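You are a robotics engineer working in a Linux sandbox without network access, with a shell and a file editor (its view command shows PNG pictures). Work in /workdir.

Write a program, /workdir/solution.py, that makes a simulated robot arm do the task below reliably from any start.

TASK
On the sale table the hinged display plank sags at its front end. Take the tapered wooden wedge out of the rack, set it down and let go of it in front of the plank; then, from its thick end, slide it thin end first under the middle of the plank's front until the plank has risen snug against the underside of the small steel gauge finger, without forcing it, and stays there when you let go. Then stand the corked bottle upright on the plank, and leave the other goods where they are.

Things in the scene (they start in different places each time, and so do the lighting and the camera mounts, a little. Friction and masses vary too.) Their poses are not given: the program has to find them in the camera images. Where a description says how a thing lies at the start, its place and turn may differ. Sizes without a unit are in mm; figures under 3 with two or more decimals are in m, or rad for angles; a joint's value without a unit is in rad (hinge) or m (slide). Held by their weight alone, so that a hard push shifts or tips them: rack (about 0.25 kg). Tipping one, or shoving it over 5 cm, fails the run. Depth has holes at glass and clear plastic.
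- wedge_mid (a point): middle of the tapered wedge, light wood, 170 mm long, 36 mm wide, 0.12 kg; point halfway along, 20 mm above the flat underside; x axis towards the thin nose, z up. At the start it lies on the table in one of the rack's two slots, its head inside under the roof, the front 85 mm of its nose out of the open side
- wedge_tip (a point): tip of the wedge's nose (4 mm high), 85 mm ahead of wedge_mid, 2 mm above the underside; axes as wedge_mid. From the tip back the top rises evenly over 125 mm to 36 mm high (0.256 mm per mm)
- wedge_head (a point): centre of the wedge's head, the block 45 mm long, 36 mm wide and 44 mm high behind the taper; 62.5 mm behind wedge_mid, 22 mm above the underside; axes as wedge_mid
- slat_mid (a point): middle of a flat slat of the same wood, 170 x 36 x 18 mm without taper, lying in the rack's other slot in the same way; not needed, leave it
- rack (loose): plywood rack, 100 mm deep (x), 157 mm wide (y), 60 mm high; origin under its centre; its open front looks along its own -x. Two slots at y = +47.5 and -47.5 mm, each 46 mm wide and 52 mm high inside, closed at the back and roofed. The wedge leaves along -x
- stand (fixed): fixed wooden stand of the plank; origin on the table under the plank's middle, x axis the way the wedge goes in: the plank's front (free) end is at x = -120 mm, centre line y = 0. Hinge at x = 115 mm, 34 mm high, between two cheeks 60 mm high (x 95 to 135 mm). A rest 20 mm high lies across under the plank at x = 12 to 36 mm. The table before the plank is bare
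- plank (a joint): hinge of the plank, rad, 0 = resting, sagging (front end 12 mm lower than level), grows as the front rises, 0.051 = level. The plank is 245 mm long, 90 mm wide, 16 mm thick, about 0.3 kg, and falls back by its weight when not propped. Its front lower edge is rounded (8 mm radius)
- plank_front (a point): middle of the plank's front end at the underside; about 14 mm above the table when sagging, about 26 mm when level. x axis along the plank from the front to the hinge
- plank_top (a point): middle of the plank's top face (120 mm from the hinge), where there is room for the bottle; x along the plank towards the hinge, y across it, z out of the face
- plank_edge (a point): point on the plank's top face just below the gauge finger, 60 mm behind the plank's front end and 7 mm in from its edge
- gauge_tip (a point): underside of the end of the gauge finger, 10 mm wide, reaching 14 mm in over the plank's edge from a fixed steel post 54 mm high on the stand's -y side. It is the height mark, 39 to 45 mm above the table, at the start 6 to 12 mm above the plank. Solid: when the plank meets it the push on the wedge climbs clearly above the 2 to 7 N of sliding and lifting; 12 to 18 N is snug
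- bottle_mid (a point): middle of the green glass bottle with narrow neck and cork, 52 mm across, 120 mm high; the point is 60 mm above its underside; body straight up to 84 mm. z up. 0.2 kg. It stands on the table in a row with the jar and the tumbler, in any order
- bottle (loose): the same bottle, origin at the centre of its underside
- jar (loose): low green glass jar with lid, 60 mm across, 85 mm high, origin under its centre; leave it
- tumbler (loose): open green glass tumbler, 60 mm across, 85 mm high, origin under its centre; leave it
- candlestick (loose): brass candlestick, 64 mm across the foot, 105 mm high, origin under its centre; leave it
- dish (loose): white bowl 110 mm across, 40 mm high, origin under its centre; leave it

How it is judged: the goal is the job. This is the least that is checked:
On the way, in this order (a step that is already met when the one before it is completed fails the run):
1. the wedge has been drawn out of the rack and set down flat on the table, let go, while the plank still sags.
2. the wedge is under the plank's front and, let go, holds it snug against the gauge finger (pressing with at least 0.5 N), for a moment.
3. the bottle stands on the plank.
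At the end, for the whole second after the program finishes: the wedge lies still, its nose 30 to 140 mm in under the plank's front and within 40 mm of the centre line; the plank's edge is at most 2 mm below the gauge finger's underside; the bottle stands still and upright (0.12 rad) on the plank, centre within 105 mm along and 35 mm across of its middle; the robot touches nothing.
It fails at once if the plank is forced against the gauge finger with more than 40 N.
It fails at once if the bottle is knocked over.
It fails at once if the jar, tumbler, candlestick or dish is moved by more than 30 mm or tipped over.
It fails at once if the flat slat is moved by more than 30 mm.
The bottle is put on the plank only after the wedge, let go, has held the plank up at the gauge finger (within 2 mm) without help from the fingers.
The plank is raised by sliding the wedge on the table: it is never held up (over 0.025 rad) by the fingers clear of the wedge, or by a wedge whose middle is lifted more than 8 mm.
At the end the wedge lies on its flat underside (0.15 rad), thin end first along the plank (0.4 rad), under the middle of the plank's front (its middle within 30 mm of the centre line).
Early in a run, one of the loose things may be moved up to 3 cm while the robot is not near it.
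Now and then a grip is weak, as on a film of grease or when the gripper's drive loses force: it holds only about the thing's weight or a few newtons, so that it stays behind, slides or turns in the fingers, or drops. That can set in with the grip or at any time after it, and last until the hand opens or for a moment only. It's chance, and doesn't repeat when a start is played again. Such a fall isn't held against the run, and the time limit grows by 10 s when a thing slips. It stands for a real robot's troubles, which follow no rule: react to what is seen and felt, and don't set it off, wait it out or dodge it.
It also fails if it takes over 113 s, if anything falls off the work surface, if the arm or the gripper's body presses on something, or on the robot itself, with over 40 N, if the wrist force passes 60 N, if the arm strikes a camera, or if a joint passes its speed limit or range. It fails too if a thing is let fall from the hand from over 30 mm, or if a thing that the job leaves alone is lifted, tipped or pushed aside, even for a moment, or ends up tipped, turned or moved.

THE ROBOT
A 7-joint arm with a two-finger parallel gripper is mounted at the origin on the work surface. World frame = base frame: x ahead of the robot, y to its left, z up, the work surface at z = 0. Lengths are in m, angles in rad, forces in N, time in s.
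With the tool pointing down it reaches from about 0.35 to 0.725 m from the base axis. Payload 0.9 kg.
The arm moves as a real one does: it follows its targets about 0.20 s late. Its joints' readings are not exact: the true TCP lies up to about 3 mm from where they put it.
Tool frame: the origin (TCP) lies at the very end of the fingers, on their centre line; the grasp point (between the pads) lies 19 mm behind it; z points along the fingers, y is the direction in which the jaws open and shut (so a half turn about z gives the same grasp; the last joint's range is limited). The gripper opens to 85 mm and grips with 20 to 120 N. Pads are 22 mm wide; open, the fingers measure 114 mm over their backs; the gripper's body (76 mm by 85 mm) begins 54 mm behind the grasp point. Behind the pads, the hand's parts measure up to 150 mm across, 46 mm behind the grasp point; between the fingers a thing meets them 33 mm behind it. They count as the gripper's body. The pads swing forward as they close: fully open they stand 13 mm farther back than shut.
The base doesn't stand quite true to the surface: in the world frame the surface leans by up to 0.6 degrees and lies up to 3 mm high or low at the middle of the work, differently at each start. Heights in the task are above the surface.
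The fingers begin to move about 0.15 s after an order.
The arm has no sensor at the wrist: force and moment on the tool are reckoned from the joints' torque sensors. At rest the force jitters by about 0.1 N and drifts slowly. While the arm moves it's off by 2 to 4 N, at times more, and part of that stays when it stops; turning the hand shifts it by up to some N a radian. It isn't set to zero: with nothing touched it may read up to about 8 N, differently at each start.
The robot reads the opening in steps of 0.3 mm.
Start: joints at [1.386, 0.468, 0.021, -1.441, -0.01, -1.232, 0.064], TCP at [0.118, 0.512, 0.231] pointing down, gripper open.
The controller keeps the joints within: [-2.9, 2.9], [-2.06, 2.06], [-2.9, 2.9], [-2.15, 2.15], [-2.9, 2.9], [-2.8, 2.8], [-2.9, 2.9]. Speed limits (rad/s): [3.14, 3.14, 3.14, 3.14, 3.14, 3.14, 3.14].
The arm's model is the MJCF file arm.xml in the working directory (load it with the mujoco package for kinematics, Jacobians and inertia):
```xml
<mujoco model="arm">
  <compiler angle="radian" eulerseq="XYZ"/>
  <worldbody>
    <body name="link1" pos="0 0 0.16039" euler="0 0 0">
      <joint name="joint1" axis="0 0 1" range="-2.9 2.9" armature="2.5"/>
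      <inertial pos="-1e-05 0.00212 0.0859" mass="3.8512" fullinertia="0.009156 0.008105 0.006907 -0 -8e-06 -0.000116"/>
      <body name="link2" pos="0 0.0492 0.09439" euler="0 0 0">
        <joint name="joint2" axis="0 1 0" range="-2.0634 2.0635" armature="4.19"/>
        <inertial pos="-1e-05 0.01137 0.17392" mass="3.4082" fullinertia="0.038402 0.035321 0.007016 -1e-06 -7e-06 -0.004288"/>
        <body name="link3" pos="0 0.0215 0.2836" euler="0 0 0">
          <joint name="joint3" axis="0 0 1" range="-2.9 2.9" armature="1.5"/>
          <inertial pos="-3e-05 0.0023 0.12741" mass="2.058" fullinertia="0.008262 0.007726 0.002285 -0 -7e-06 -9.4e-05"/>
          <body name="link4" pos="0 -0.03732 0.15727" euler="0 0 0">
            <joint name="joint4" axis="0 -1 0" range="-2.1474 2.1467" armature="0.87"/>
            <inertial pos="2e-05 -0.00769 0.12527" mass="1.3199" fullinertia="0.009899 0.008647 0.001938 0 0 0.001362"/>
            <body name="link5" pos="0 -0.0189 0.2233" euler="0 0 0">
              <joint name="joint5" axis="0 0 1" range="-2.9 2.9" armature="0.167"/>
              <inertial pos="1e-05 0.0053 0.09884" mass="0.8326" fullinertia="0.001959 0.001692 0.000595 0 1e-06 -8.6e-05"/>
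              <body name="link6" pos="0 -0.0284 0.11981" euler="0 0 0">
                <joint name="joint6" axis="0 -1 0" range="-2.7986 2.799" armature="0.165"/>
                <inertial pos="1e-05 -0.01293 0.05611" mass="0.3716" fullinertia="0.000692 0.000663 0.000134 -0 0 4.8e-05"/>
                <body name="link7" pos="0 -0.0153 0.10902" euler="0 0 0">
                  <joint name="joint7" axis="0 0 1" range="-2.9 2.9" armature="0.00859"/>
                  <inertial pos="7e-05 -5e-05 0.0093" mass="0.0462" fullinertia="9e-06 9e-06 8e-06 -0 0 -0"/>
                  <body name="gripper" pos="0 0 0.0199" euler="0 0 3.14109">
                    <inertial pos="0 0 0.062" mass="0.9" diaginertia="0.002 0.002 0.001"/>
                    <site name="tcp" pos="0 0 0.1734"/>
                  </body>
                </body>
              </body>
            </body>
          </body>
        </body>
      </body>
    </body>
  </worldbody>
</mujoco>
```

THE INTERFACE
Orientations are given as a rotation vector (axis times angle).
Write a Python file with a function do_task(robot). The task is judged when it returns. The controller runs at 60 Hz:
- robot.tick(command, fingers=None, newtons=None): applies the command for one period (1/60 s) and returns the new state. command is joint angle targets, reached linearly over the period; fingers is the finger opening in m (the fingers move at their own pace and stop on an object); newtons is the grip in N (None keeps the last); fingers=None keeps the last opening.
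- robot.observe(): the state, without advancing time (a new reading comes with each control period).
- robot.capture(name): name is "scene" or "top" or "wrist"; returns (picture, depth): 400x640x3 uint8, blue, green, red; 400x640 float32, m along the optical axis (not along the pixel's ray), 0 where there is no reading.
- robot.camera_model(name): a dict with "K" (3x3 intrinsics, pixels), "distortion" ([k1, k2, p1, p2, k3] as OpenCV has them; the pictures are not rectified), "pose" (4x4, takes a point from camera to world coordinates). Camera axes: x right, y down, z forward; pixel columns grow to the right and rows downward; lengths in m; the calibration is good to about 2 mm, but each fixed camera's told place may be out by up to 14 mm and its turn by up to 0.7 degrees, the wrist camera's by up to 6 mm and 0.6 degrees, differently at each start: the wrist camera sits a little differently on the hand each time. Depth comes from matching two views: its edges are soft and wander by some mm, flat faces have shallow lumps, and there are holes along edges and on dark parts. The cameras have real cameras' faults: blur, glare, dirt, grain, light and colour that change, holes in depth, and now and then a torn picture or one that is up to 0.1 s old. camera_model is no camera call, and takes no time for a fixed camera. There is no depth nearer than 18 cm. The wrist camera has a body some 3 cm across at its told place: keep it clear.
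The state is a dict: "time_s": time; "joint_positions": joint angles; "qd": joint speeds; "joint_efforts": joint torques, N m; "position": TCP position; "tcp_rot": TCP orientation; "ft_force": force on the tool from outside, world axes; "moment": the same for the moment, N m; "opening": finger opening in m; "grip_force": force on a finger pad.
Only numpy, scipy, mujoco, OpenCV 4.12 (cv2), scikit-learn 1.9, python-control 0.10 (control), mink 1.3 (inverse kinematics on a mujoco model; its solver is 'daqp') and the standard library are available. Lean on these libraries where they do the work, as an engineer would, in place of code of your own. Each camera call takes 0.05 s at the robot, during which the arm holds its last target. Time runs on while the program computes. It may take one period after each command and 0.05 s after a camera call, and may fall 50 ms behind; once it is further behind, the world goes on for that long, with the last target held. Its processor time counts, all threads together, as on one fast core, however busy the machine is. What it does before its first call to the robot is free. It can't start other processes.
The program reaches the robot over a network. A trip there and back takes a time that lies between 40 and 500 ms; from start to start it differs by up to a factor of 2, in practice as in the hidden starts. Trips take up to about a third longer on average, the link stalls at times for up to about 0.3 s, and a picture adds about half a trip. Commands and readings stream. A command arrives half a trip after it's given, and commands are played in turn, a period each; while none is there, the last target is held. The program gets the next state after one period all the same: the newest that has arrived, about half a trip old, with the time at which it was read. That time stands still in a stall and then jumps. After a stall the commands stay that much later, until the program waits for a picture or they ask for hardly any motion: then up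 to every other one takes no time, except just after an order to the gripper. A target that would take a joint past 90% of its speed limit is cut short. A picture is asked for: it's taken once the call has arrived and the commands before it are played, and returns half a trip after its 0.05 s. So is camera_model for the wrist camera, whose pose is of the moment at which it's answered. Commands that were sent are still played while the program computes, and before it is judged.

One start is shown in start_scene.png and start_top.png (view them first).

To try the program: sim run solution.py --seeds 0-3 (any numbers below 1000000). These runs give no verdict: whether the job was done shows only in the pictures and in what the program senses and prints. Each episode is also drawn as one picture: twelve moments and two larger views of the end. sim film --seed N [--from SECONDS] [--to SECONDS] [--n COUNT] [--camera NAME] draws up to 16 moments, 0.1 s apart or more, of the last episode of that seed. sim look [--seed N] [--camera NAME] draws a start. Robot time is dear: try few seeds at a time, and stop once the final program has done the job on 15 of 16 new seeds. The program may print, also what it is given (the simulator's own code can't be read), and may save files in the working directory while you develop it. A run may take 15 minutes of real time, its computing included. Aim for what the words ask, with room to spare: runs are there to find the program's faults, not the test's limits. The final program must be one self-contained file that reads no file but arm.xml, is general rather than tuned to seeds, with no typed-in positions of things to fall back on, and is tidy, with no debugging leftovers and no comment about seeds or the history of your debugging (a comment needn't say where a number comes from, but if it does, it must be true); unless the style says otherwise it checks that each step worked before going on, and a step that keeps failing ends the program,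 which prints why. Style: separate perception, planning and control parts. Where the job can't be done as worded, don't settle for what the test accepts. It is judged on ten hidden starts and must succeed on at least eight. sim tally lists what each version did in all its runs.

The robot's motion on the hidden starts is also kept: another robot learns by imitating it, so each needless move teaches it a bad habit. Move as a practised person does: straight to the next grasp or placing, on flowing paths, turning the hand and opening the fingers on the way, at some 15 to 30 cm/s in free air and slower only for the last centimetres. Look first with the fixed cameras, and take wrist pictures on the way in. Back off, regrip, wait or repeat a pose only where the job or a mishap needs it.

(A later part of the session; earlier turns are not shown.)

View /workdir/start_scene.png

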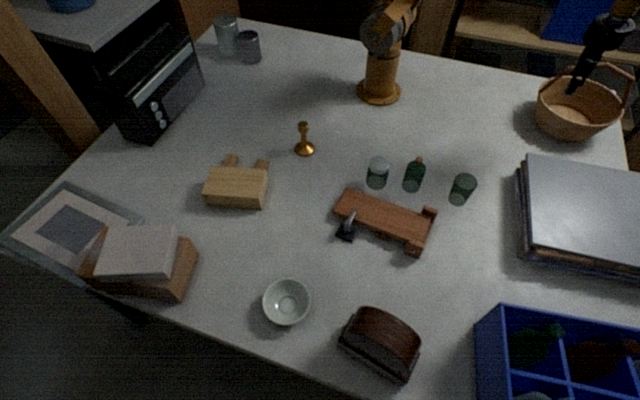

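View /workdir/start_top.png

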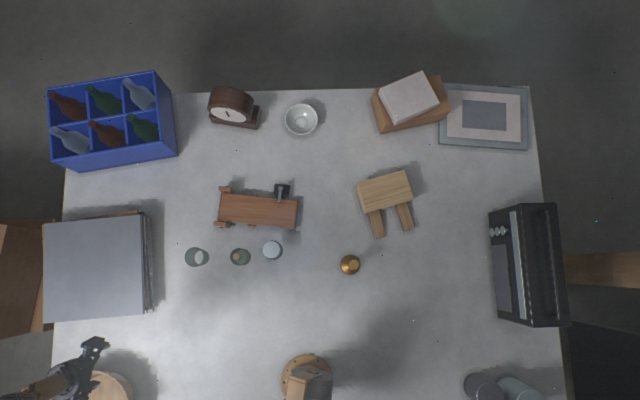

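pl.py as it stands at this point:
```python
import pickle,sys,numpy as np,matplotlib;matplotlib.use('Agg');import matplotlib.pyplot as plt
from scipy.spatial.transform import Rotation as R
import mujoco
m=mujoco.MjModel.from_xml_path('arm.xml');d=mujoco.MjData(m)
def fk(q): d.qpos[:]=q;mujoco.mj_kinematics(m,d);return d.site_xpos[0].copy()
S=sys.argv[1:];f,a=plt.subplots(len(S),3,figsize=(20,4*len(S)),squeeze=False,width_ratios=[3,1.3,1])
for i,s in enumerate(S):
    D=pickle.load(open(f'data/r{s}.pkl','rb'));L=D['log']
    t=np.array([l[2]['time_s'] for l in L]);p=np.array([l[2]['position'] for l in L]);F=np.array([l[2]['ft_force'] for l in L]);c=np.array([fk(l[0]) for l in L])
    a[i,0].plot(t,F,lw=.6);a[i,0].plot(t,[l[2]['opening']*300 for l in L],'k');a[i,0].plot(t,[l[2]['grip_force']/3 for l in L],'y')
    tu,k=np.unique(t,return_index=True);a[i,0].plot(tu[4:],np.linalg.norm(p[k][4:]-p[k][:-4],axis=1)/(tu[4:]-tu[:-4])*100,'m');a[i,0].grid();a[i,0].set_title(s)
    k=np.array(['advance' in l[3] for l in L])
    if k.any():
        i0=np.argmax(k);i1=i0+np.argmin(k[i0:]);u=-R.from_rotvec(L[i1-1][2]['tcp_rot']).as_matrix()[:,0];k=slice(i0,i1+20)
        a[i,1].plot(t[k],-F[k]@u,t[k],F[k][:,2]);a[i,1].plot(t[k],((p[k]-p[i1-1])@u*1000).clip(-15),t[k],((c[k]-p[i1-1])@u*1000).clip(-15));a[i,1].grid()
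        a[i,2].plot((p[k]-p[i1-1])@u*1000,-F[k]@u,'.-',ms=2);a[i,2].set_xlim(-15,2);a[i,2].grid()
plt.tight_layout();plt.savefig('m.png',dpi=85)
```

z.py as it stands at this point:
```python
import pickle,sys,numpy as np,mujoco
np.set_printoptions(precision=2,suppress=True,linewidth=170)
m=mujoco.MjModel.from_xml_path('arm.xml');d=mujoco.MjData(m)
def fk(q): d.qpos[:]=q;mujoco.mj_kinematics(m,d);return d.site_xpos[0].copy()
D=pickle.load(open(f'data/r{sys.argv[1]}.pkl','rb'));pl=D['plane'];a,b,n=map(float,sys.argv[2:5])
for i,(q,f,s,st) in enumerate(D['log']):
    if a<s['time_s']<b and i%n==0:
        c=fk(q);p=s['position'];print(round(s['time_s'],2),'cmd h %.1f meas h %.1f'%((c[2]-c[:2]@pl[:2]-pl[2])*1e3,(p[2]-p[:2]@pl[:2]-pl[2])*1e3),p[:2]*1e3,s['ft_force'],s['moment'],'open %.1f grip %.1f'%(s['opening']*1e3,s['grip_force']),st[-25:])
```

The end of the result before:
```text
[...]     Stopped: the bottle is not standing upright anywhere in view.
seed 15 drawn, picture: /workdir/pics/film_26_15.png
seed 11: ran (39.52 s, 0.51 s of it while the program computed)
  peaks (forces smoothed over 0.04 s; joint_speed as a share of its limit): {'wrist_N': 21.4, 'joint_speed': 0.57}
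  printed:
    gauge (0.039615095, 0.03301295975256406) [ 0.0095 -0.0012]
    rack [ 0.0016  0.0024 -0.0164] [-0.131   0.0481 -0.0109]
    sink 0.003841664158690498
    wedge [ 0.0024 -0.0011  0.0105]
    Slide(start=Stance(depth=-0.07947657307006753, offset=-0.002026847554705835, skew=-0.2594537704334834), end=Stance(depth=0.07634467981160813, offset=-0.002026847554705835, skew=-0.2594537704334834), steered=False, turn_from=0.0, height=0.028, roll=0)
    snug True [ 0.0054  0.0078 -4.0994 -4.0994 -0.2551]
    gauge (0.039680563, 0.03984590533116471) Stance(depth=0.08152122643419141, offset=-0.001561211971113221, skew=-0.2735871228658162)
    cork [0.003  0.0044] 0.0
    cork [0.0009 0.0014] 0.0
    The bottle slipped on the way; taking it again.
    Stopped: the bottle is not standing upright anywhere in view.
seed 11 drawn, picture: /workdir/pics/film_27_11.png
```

```bash
cd /workdir; python pl.py 1 15 11
```

View /workdir/m.png

View /workdir/pics/film_26_15.png

View /workdir/pics/film_27_11.png

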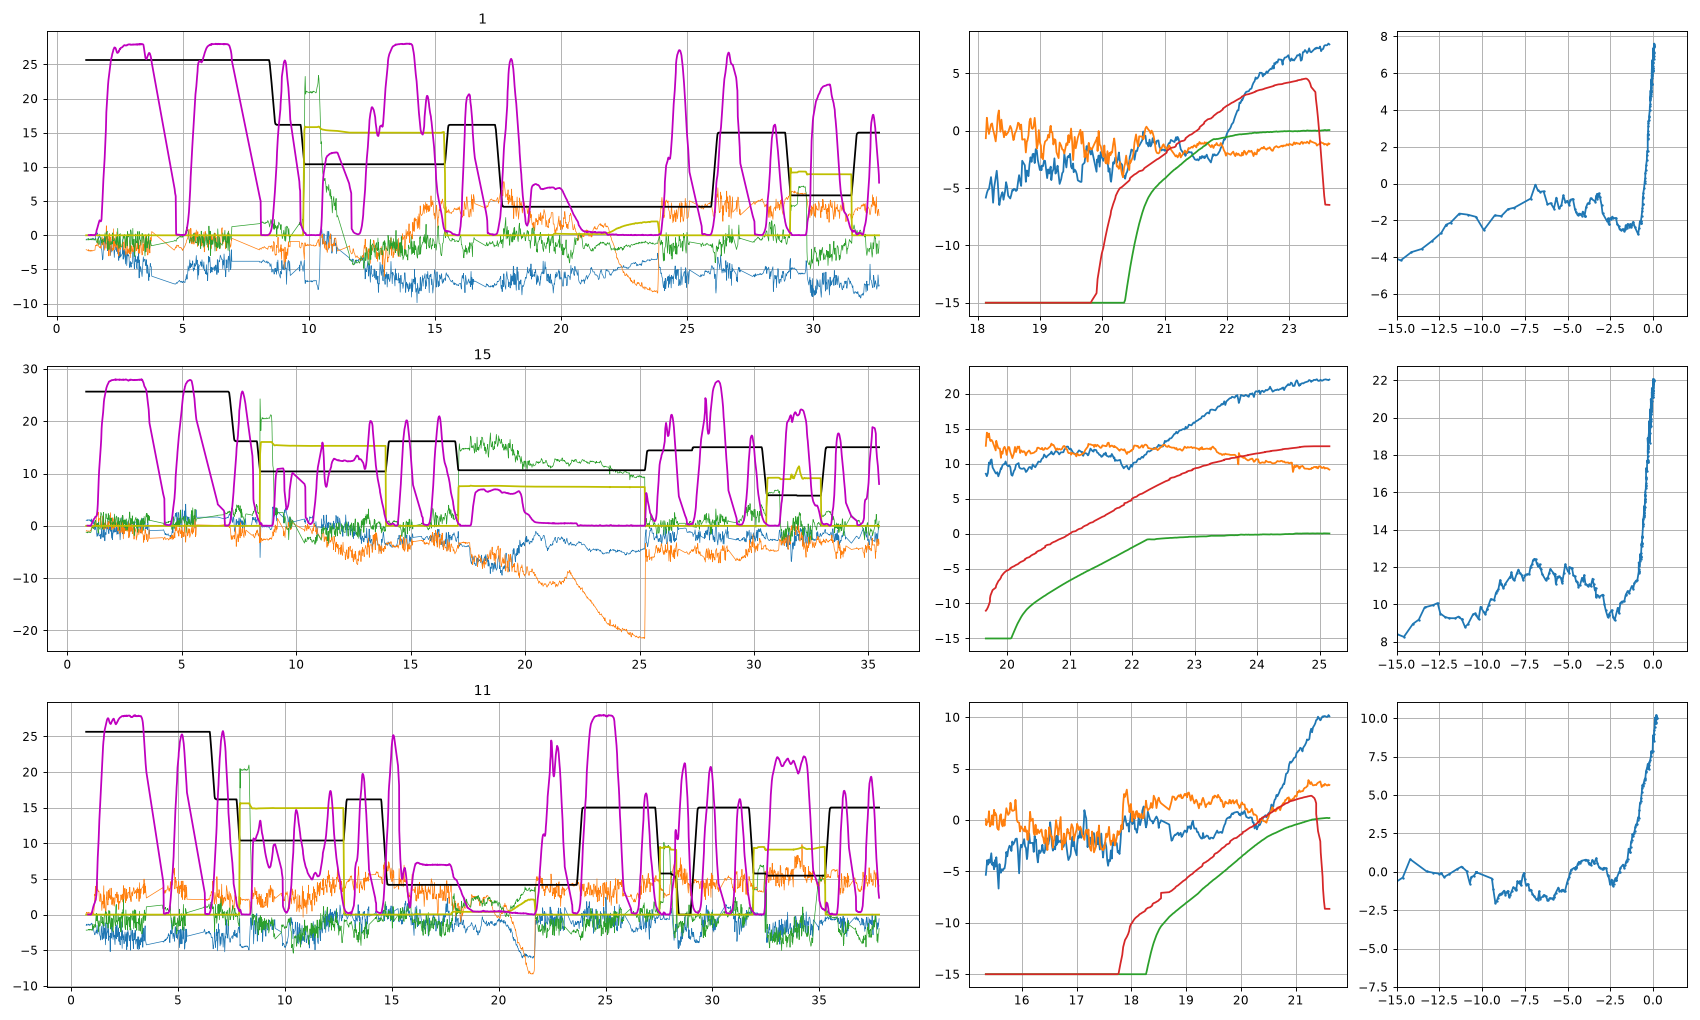

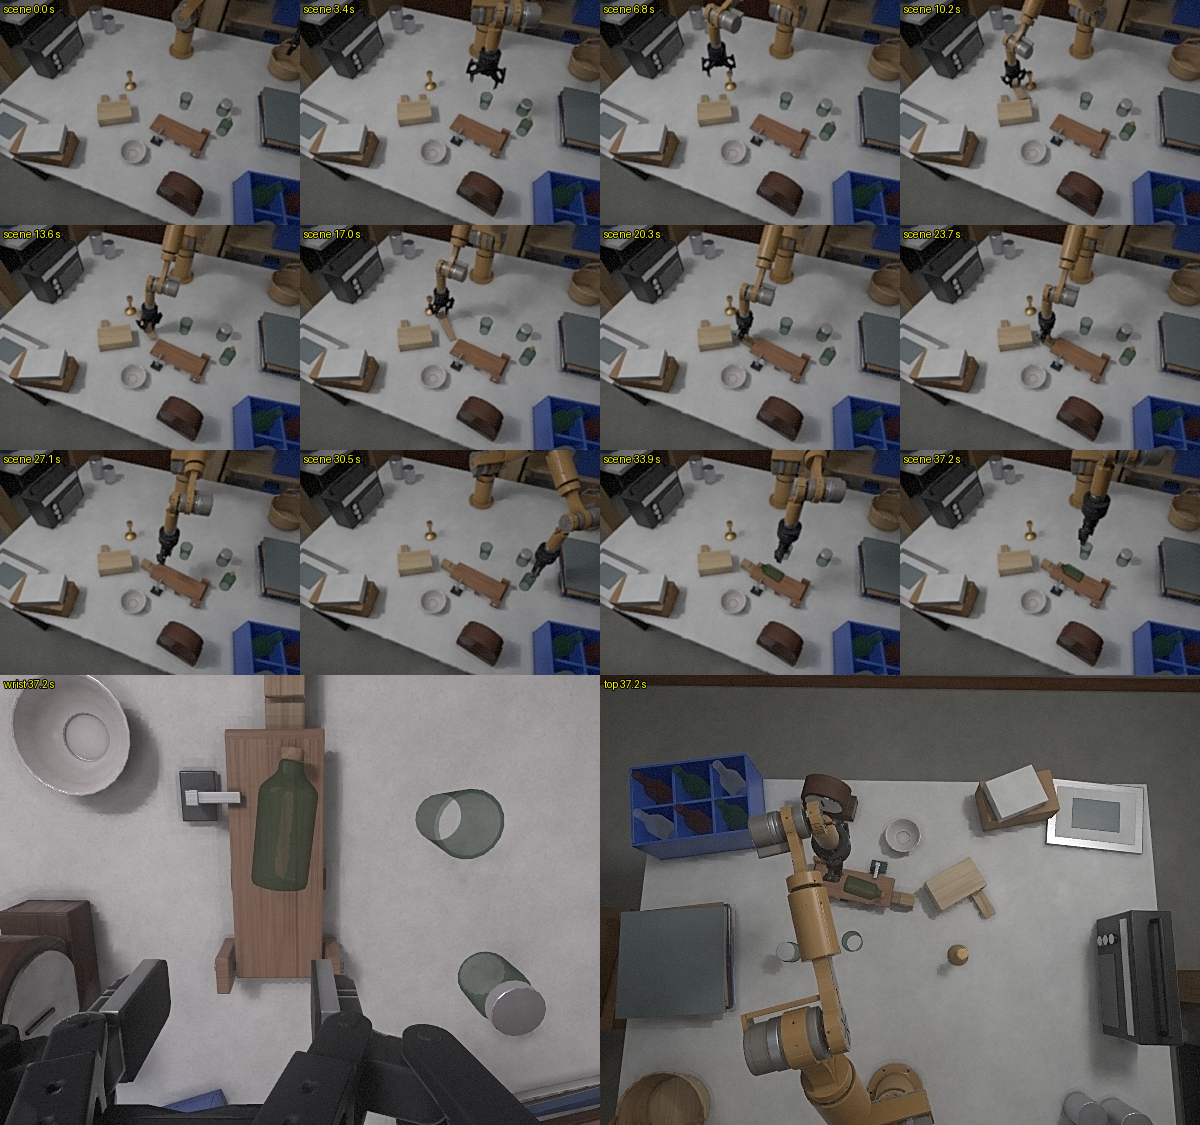

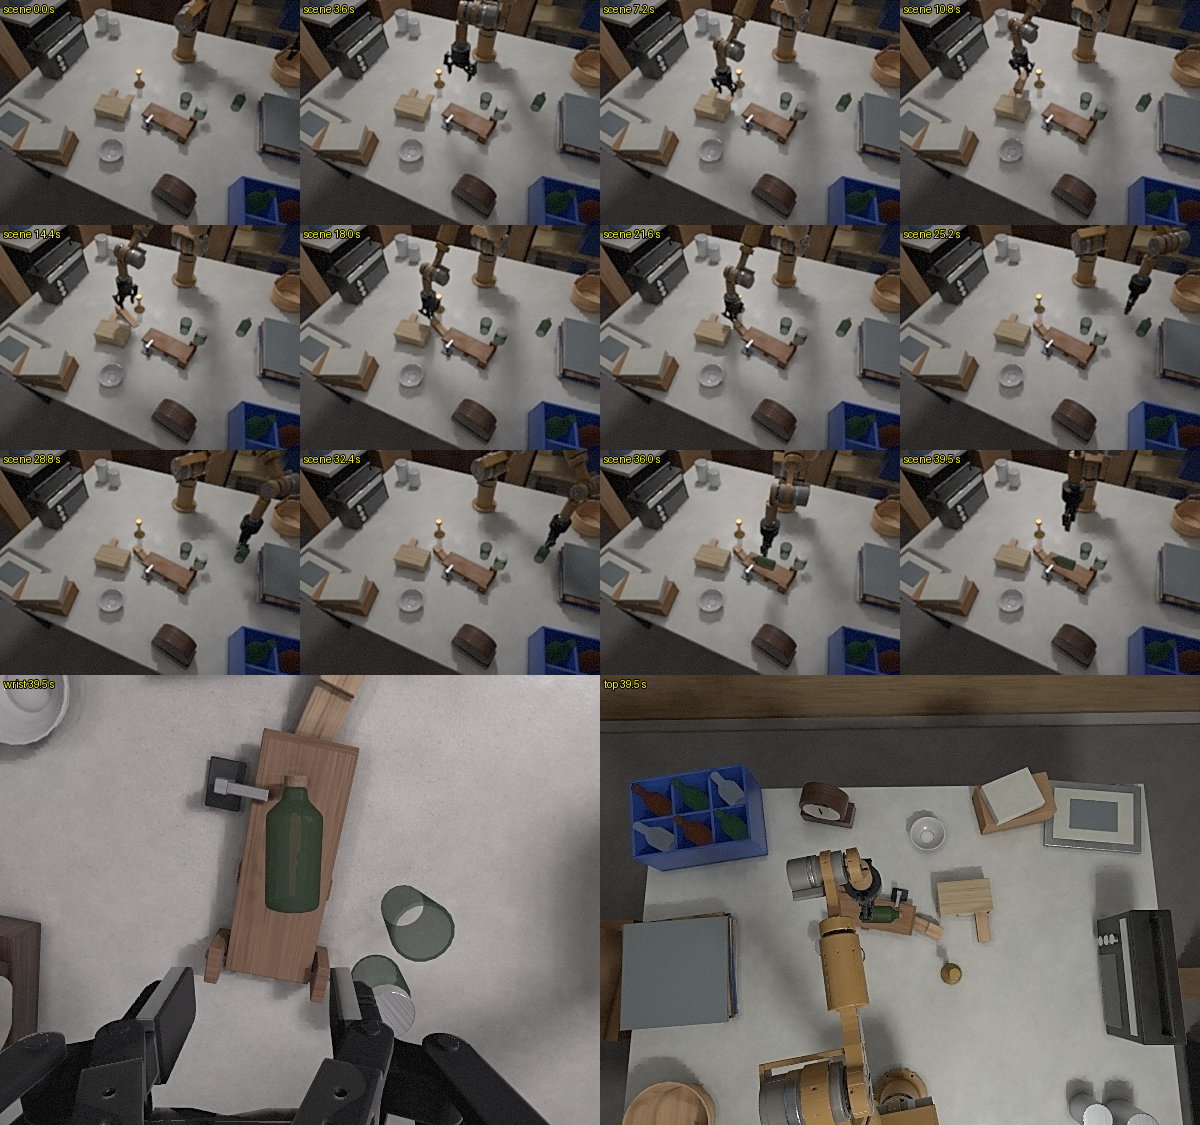

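```bash
cd /workdir; sim film --seed 15 --from 30.6 --to 33.6 --n 16 --camera wrist; sim film --seed 11 --from 31.8 --to 35.8 --n 16 --camera wrist; python z.py 15 30.4 33.2 5 | cut -c1-120; echo; python z.py 11 27.4 28.8 4| cut -c1-120;echo;  python z.py 11 31.7 35.5 7| cut -c1-120
```

```text
picture: /workdir/pics/part_0_15.png
picture: /workdir/pics/part_1_11.png
30.44 cmd h 99.1 meas h 100.1 [523.93 352.81] [-2.24 -3.82  2.5 ] [ 0.12 -0.42 -0.52] open 36.7 grip 0.0 e/carry_bottle/
30.52 cmd h 99.1 meas h 99.8 [523.94 352.82] [-2.4  -3.76  1.9 ] [ 0.18 -0.42 -0.56] open 25.6 grip 0.0 e/carry_bottle/a
30.61 cmd h 99.1 meas h 99.8 [524.02 352.89] [-2.5  -4.51  6.23] [ 0.1  -0.32 -0.52] open 19.5 grip 27.6 e/carry_bottle/
30.7 cmd h 99.2 meas h 99.8 [524.04 352.88] [-2.71 -4.85  6.22] [ 0.11 -0.34 -0.55] open 19.5 grip 27.6 ottle/carry_bott
30.78 cmd h 100.3 meas h 99.8 [524.04 352.86] [-2.77 -4.6   6.38] [ 0.12 -0.33 -0.55] open 19.5 grip 27.6 ottle/carry_bo
30.88 cmd h 105.1 meas h 99.8 [524.04 352.89] [-2.69 -4.88  6.36] [ 0.12 -0.26 -0.52] open 19.5 grip 27.6 ottle/carry_bo
30.94 cmd h 112.9 meas h 99.8 [524.07 352.88] [-2.65 -4.83  6.82] [ 0.07 -0.26 -0.51] open 19.5 grip 27.6 ottle/carry_bo
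31.03 cmd h 120.7 meas h 99.8 [524.05 352.9 ] [-2.85 -4.82  6.88] [ 0.06 -0.25 -0.51] open 19.5 grip 27.6 ottle/carry_bo
31.12 cmd h 127.7 meas h 99.8 [523.8 352.7] [-0.9  -2.72  6.62] [ 0.1  -0.66 -0.47] open 19.5 grip 27.5 ottle/carry_bott
31.2 cmd h 133.3 meas h 100.8 [521.33 350.92] [-1.39 -3.69 -0.65] [ 0.19 -0.22 -0.34] open 19.5 grip 26.8 ottle/carry_bo
31.28 cmd h 137.7 meas h 106.6 [521.52 347.97] [-2.33 -1.29 -1.41] [ 0.22 -0.23 -0.38] open 19.5 grip 26.8 ottle/carry_b
31.38 cmd h 141.2 meas h 116.6 [526.14 339.75] [-1.55 -2.4  -2.07] [ 0.5  -0.12 -0.35] open 19.5 grip 26.8 ottle/carry_b
31.44 cmd h 144.3 meas h 124.3 [531.42 330.72] [-3.72 -1.67 -0.64] [ 0.2  -0.52 -0.63] open 19.5 grip 26.8 ottle/carry_b
31.53 cmd h 146.9 meas h 131.8 [537.67 314.86] [-1.81 -1.84 -0.35] [ 0.19 -0.32 -0.4 ] open 19.5 grip 26.8 ottle/carry_b
31.62 cmd h 149.2 meas h 136.5 [542.42 296.83] [-6.73 -0.63 -1.21] [ 0.91  0.5  -0.64] open 19.5 grip 29.1 ottle/carry_b
31.7 cmd h 151.4 meas h 139.7 [546.45 282.48] [-3.22 -0.2   0.81] [ 0.66  0.07 -0.34] open 19.5 grip 27.6 ottle/carry_bo
31.78 cmd h 153.3 meas h 143.5 [552.73 266.09] [-3.79  0.23 -1.04] [ 0.95 -0.22 -0.55] open 19.5 grip 28.7 ottle/carry_b
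31.86 cmd h 154.7 meas h 146.4 [558.1  251.22] [-0.78 -0.16  0.52] [ 0.92 -0.18 -0.28] open 19.5 grip 31.1 ottle/carry_b
31.95 cmd h 155.3 meas h 149.4 [564.22 233.05] [-1.85  0.75  0.11] [ 1.03 -0.45 -0.47] open 19.2 grip 33.8 ottle/carry_b
32.02 cmd h 154.9 meas h 151.7 [569.14 217.48] [-0.49 -2.53  2.35] [ 0.15 -0.57 -0.41] open 19.2 grip 30.3 ottle/carry_b
32.12 cmd h 153.7 meas h 153.3 [574.52 197.94] [-1.01 -3.61 -0.23] [ 0.13 -0.18 -0.32] open 19.2 grip 27.0 ottle/carry_b
32.18 cmd h 151.7 meas h 154.0 [578.32 183.97] [-2.73 -4.33 -0.11] [ 0.25 -0.44 -0.63] open 19.2 grip 27.3 ottle/carry_b
32.28 cmd h 148.5 meas h 154.4 [583.42 164.78] [-2.59 -4.12 -1.27] [ 0.33 -0.38 -0.61] open 19.2 grip 27.3 ottle/carry_b
32.37 cmd h 145.2 meas h 154.5 [586.72 152.05] [-3.38 -3.72  0.37] [-0.03 -0.6  -0.67] open 19.2 grip 27.3 ottle/carry_b
32.45 cmd h 142.8 meas h 154.7 [589.08 143.16] [-1.62 -3.39 -1.89] [ 0.22 -0.23 -0.41] open 19.2 grip 27.3 ottle/carry_b
32.52 cmd h 142.1 meas h 154.1 [590.54 138.55] [-0.79 -2.76 -2.65] [ 0.29  0.02 -0.2 ] open 19.2 grip 27.3 ottle/carry_b
32.62 cmd h 142.1 meas h 151.4 [593.12 136.3 ] [-2.89 -4.03  0.72] [ 0.03 -0.51 -0.62] open 19.2 grip 27.3 /stand_bottle
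32.71 cmd h 142.1 meas h 148.5 [594.27 135.68] [-2.52 -3.35 -0.2 ] [ 0.12 -0.46 -0.58] open 19.2 grip 27.3 /stand_bottle
32.78 cmd h 142.1 meas h 145.8 [593.92 135.2 ] [-1.09 -1.96  0.43] [-0.19 -0.27 -0.25] open 19.2 grip 27.3 /stand_bottle
32.88 cmd h 142.1 meas h 143.7 [593.5  134.77] [-2.09 -3.27  0.36] [ 0.01 -0.37 -0.45] open 19.2 grip 27.3 /stand_bottle
32.94 cmd h 142.1 meas h 143.1 [593.47 134.57] [-2.02 -3.05  1.23] [ 0.21 -0.35 -0.46] open 21.8 grip 0.6 /stand_bottle/
33.02 cmd h 142.9 meas h 143.1 [593.75 134.49] [-1.48 -2.9   1.88] [ 0.13 -0.29 -0.37] open 33.6 grip 0.0 ook_at_bottle/
33.11 cmd h 146.8 meas h 143.0 [593.83 134.27] [-0.68 -3.09  2.25] [ 0.1  -0.19 -0.28] open 46.3 grip 0.0 ook_at_bottle/
33.18 cmd h 155.5 meas h 142.8 [593.67 134.1 ] [-1.39 -2.8   2.74] [-0.04 -0.3  -0.33] open 50.1 grip 0.0 ook_at_bottle/

27.44 cmd h 99.7 meas h 100.5 [296.35 400.14] [-0.48  4.93  0.2 ] [-0.12 -0.02  0.06] open 34.2 grip 0.0 e/carry_bottle/
27.5 cmd h 99.7 meas h 100.3 [296.33 400.13] [-0.08  4.63  0.03] [-0.09  0.    0.07] open 25.6 grip 0.0 e/carry_bottle/a
27.57 cmd h 99.7 meas h 100.3 [296.43 400.22] [-0.68  3.65  1.9 ] [-0.1  -0.03  0.02] open 19.2 grip 28.2 e/carry_bottle
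27.63 cmd h 99.7 meas h 100.3 [296.44 400.22] [-0.72  3.38  1.82] [-0.07 -0.04  0.  ] open 19.2 grip 28.1 e/carry_bottle
27.7 cmd h 100.1 meas h 100.3 [296.43 400.23] [-0.47  3.39  1.83] [-0.08 -0.01  0.02] open 19.2 grip 28.1 ottle/carry_bo
27.77 cmd h 102.2 meas h 100.4 [296.55 400.31] [-0.69  2.88  9.2 ] [-0.21 -0.11 -0.  ] open 19.2 grip 28.4 ottle/carry_b
27.84 cmd h 106.9 meas h 100.4 [296.54 400.3 ] [-0.74  2.56  9.58] [-0.22 -0.11  0.01] open 19.2 grip 28.4 ottle/carry_b
27.9 cmd h 112.9 meas h 100.4 [296.54 400.32] [-0.61  2.74  9.58] [-0.23 -0.12  0.01] open 19.2 grip 28.4 ottle/carry_bo
27.97 cmd h 118.4 meas h 100.4 [296.54 400.31] [-0.67  2.8   9.55] [-0.22 -0.11  0.01] open 19.2 grip 28.4 ottle/carry_b
28.03 cmd h 123.4 meas h 100.4 [296.41 400.15] [0.33 4.3  6.09] [ 0.11 -0.27  0.01] open 19.2 grip 27.7 ottle/carry_bott
28.09 cmd h 127.4 meas h 101.7 [295.96 399.5 ] [0.82 5.49 3.85] [ 0.03 -0.24  0.06] open 19.0 grip 27.4 ottle/carry_bott
28.09 cmd h 130.6 meas h 101.7 [295.96 399.5 ] [0.82 5.49 3.85] [ 0.03 -0.24  0.06] open 19.0 grip 27.4 ottle/carry_bott
28.24 cmd h 133.1 meas h 110.6 [300.18 394.37] [-2.35  5.16 -2.68] [-0.06  0.04 -0.01] open 18.0 grip 27.3 ottle/carry_b
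28.29 cmd h 135.1 meas h 114.4 [304.36 392.54] [-1.61  6.   -2.41] [-0.07 -0.04  0.01] open 17.2 grip 27.3 ottle/carry_b
28.38 cmd h 136.7 meas h 119.7 [310.88 390.06] [-2.73  6.27 -2.04] [ 0.1   0.01 -0.04] open 7.6 grip 0.0 ottle/carry_bot
28.43 cmd h 137.8 meas h 122.7 [316.51 386.63] [-4.09  5.24 -1.26] [-0.02 -0.   -0.11] open 0.5 grip 0.0 ottle/carry_bot
28.51 cmd h 138.3 meas h 126.3 [326.45 380.45] [-4.32  7.99 -0.9 ] [-0.08 -0.03 -0.08] open 0.0 grip 0.0 ottle/carry_bot
28.56 cmd h 138.4 meas h 128.5 [334.26 375.64] [-2.44  7.   -2.48] [0.01 0.01 0.01] open 0.0 grip 0.0 /stand_bottle/rele
28.62 cmd h 138.4 meas h 131.1 [344.04 369.55] [-1.76  4.16 -3.02] [ 0.08  0.03 -0.02] open 0.0 grip 0.0 /stand_bottle/r
28.7 cmd h 138.4 meas h 135.1 [358.72 360.56] [-1.45  4.35 -1.22] [-0.03 -0.02 -0.01] open 0.0 grip 0.0 /stand_bottle/re
28.74 cmd h 138.4 meas h 137.0 [365.84 356.27] [-1.79  5.16 -0.24] [-0.1  -0.06 -0.03] open 0.0 grip 0.0 /stand_bottle/r

31.74 cmd h 99.5 meas h 101.1 [308.56 392.85] [0.29 4.87 0.8 ] [-0.15 -0.01  0.1 ] open 46.6 grip 0.0 e/carry_bottle/awa
31.85 cmd h 99.5 meas h 100.3 [308.61 392.91] [0.76 4.   0.87] [-0.12 -0.    0.11] open 30.6 grip 0.0 e/carry_bottle/awa
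31.97 cmd h 99.5 meas h 100.1 [308.7  393.03] [0.3  3.69 3.5 ] [-0.16 -0.02  0.07] open 19.2 grip 28.0 e/carry_bottle/aw
32.09 cmd h 99.9 meas h 100.1 [308.7  393.02] [0.18 3.71 3.47] [-0.16 -0.01  0.06] open 19.2 grip 28.0 ottle/carry_bottl
32.22 cmd h 105.4 meas h 100.1 [308.72 393.01] [0.02 3.38 6.63] [-0.19  0.02  0.06] open 19.2 grip 28.5 ottle/carry_bott
32.32 cmd h 115.5 meas h 100.1 [308.71 393.02] [0.07 3.24 6.72] [-0.19  0.01  0.05] open 19.2 grip 28.5 ottle/carry_bott
32.43 cmd h 124.3 meas h 100.1 [308.57 392.86] [0.71 4.98 5.7 ] [ 0.11 -0.16  0.06] open 19.2 grip 28.4 ottle/carry_bott
32.56 cmd h 130.5 meas h 104.3 [307.53 390.06] [-3.39  5.22 -1.98] [ 0.06  0.11 -0.05] open 18.5 grip 27.4 ottle/carry_b
32.68 cmd h 134.6 meas h 114.8 [317.06 385.59] [-1.36  6.13 -4.67] [0.08 0.1  0.06] open 18.2 grip 27.4 ottle/carry_bott
32.78 cmd h 137.5 meas h 122.6 [331.3  377.65] [-3.01  5.93 -3.23] [-0.01 -0.02 -0.05] open 18.2 grip 27.4 ottle/carry_b
32.91 cmd h 139.5 meas h 129.3 [352.03 364.44] [-1.69  5.89 -3.88] [-0.01  0.01  0.01] open 18.2 grip 27.4 ottle/carry_b
33.02 cmd h 141.1 meas h 135.4 [372.96 351.29] [-2.82  5.21 -4.21] [ 0.03 -0.   -0.05] open 18.2 grip 27.4 ottle/carry_b
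33.14 cmd h 142.9 meas h 139.3 [394.13 337.83] [-3.01  3.84 -2.52] [-0.04 -0.05 -0.1 ] open 18.2 grip 27.4 ottle/carry_b
33.26 cmd h 144.7 meas h 141.3 [413.78 323.45] [-1.92  5.82 -3.22] [-0.02 -0.03 -0.01] open 18.2 grip 27.4 ottle/carry_b
33.38 cmd h 146.5 meas h 143.1 [431.82 306.76] [-1.21  4.45 -2.77] [-0.03 -0.01  0.01] open 18.2 grip 27.4 ottle/carry_b
33.48 cmd h 148.4 meas h 144.8 [447.53 289.41] [-2.42  6.36 -4.56] [ 0.02 -0.02 -0.03] open 18.2 grip 27.4 ottle/carry_b
33.62 cmd h 150.1 meas h 146.9 [464.82 266.67] [-1.85  5.45 -2.74] [-0.06 -0.03 -0.02] open 18.2 grip 27.4 ottle/carry_b
33.73 cmd h 151.7 meas h 148.6 [478.08 245.81] [-2.94  6.37 -3.86] [-0.   -0.03 -0.05] open 18.2 grip 27.4 ottle/carry_b
33.84 cmd h 153.1 meas h 150.1 [488.97 225.35] [-1.5   6.85 -0.29] [0.19 0.11 0.03] open 18.2 grip 27.4 ottle/carry_bott
33.96 cmd h 154.0 meas h 150.7 [498.76 203.55] [-3.1   8.28 -3.33] [ 0.57 -0.01 -0.07] open 18.2 grip 27.6 ottle/carry_b
34.08 cmd h 154.3 meas h 152.1 [506.83 181.67] [-2.02  7.88 -2.68] [ 0.61 -0.08 -0.05] open 18.2 grip 27.9 ottle/carry_b
34.19 cmd h 153.4 meas h 153.8 [512.51 157.6 ] [-0.48  9.84 -2.69] [ 0.5  -0.03  0.06] open 18.2 grip 28.4 ottle/carry_b
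34.3 cmd h 151.2 meas h 155.1 [517.52 134.24] [-1.42  6.59 -1.56] [ 0.18 -0.14 -0.03] open 18.2 grip 28.0 ottle/carry_bo
34.42 cmd h 148.2 meas h 154.7 [521.43 109.46] [-1.92  4.46 -3.09] [-0.29 -0.03 -0.  ] open 18.2 grip 27.6 ottle/carry_b
34.54 cmd h 143.6 meas h 154.0 [524.52  87.95] [-0.32  5.17 -3.19] [-0.09 -0.01  0.05] open 18.2 grip 27.7 ottle/carry_b
34.66 cmd h 140.0 meas h 153.0 [526.42  75.59] [-2.17  5.84 -3.26] [-0.19 -0.02 -0.  ] open 18.2 grip 27.6 ottle/carry_b
34.73 cmd h 139.4 meas h 151.6 [527.11  71.84] [-0.72  6.43 -1.97] [-0.18 -0.01  0.07] open 18.2 grip 27.7 /stand_bottle
34.73 cmd h 139.4 meas h 151.6 [527.11  71.84] [-0.72  6.43 -1.97] [-0.18 -0.01  0.07] open 18.2 grip 27.7 /stand_bottle
35.01 cmd h 139.4 meas h 142.4 [527.61  67.66] [-1.03  4.05  5.44] [-0.35 -0.04  0.03] open 18.2 grip 28.3 /stand_bottle
35.13 cmd h 139.4 meas h 141.2 [527.67  67.32] [-1.1   5.43  4.89] [-0.31 -0.04  0.04] open 18.2 grip 28.4 /stand_bottle
35.24 cmd h 139.4 meas h 140.4 [527.54  67.15] [-0.83  4.38  5.37] [-0.28 -0.07  0.03] open 18.2 grip 28.5 /stand_bottle
35.34 cmd h 139.6 meas h 139.4 [526.81  67.03] [-0.55  5.15  0.17] [-0.13 -0.02  0.06] open 27.8 grip 0.0 ook_at_bottle/
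35.48 cmd h 144.1 meas h 138.8 [526.37  66.97] [-0.43  5.21 -0.16] [-0.09 -0.    0.06] open 47.6 grip 0.0 ook_at_bottle/
```

View /workdir/pics/part_0_15.png

View /workdir/pics/part_1_11.png

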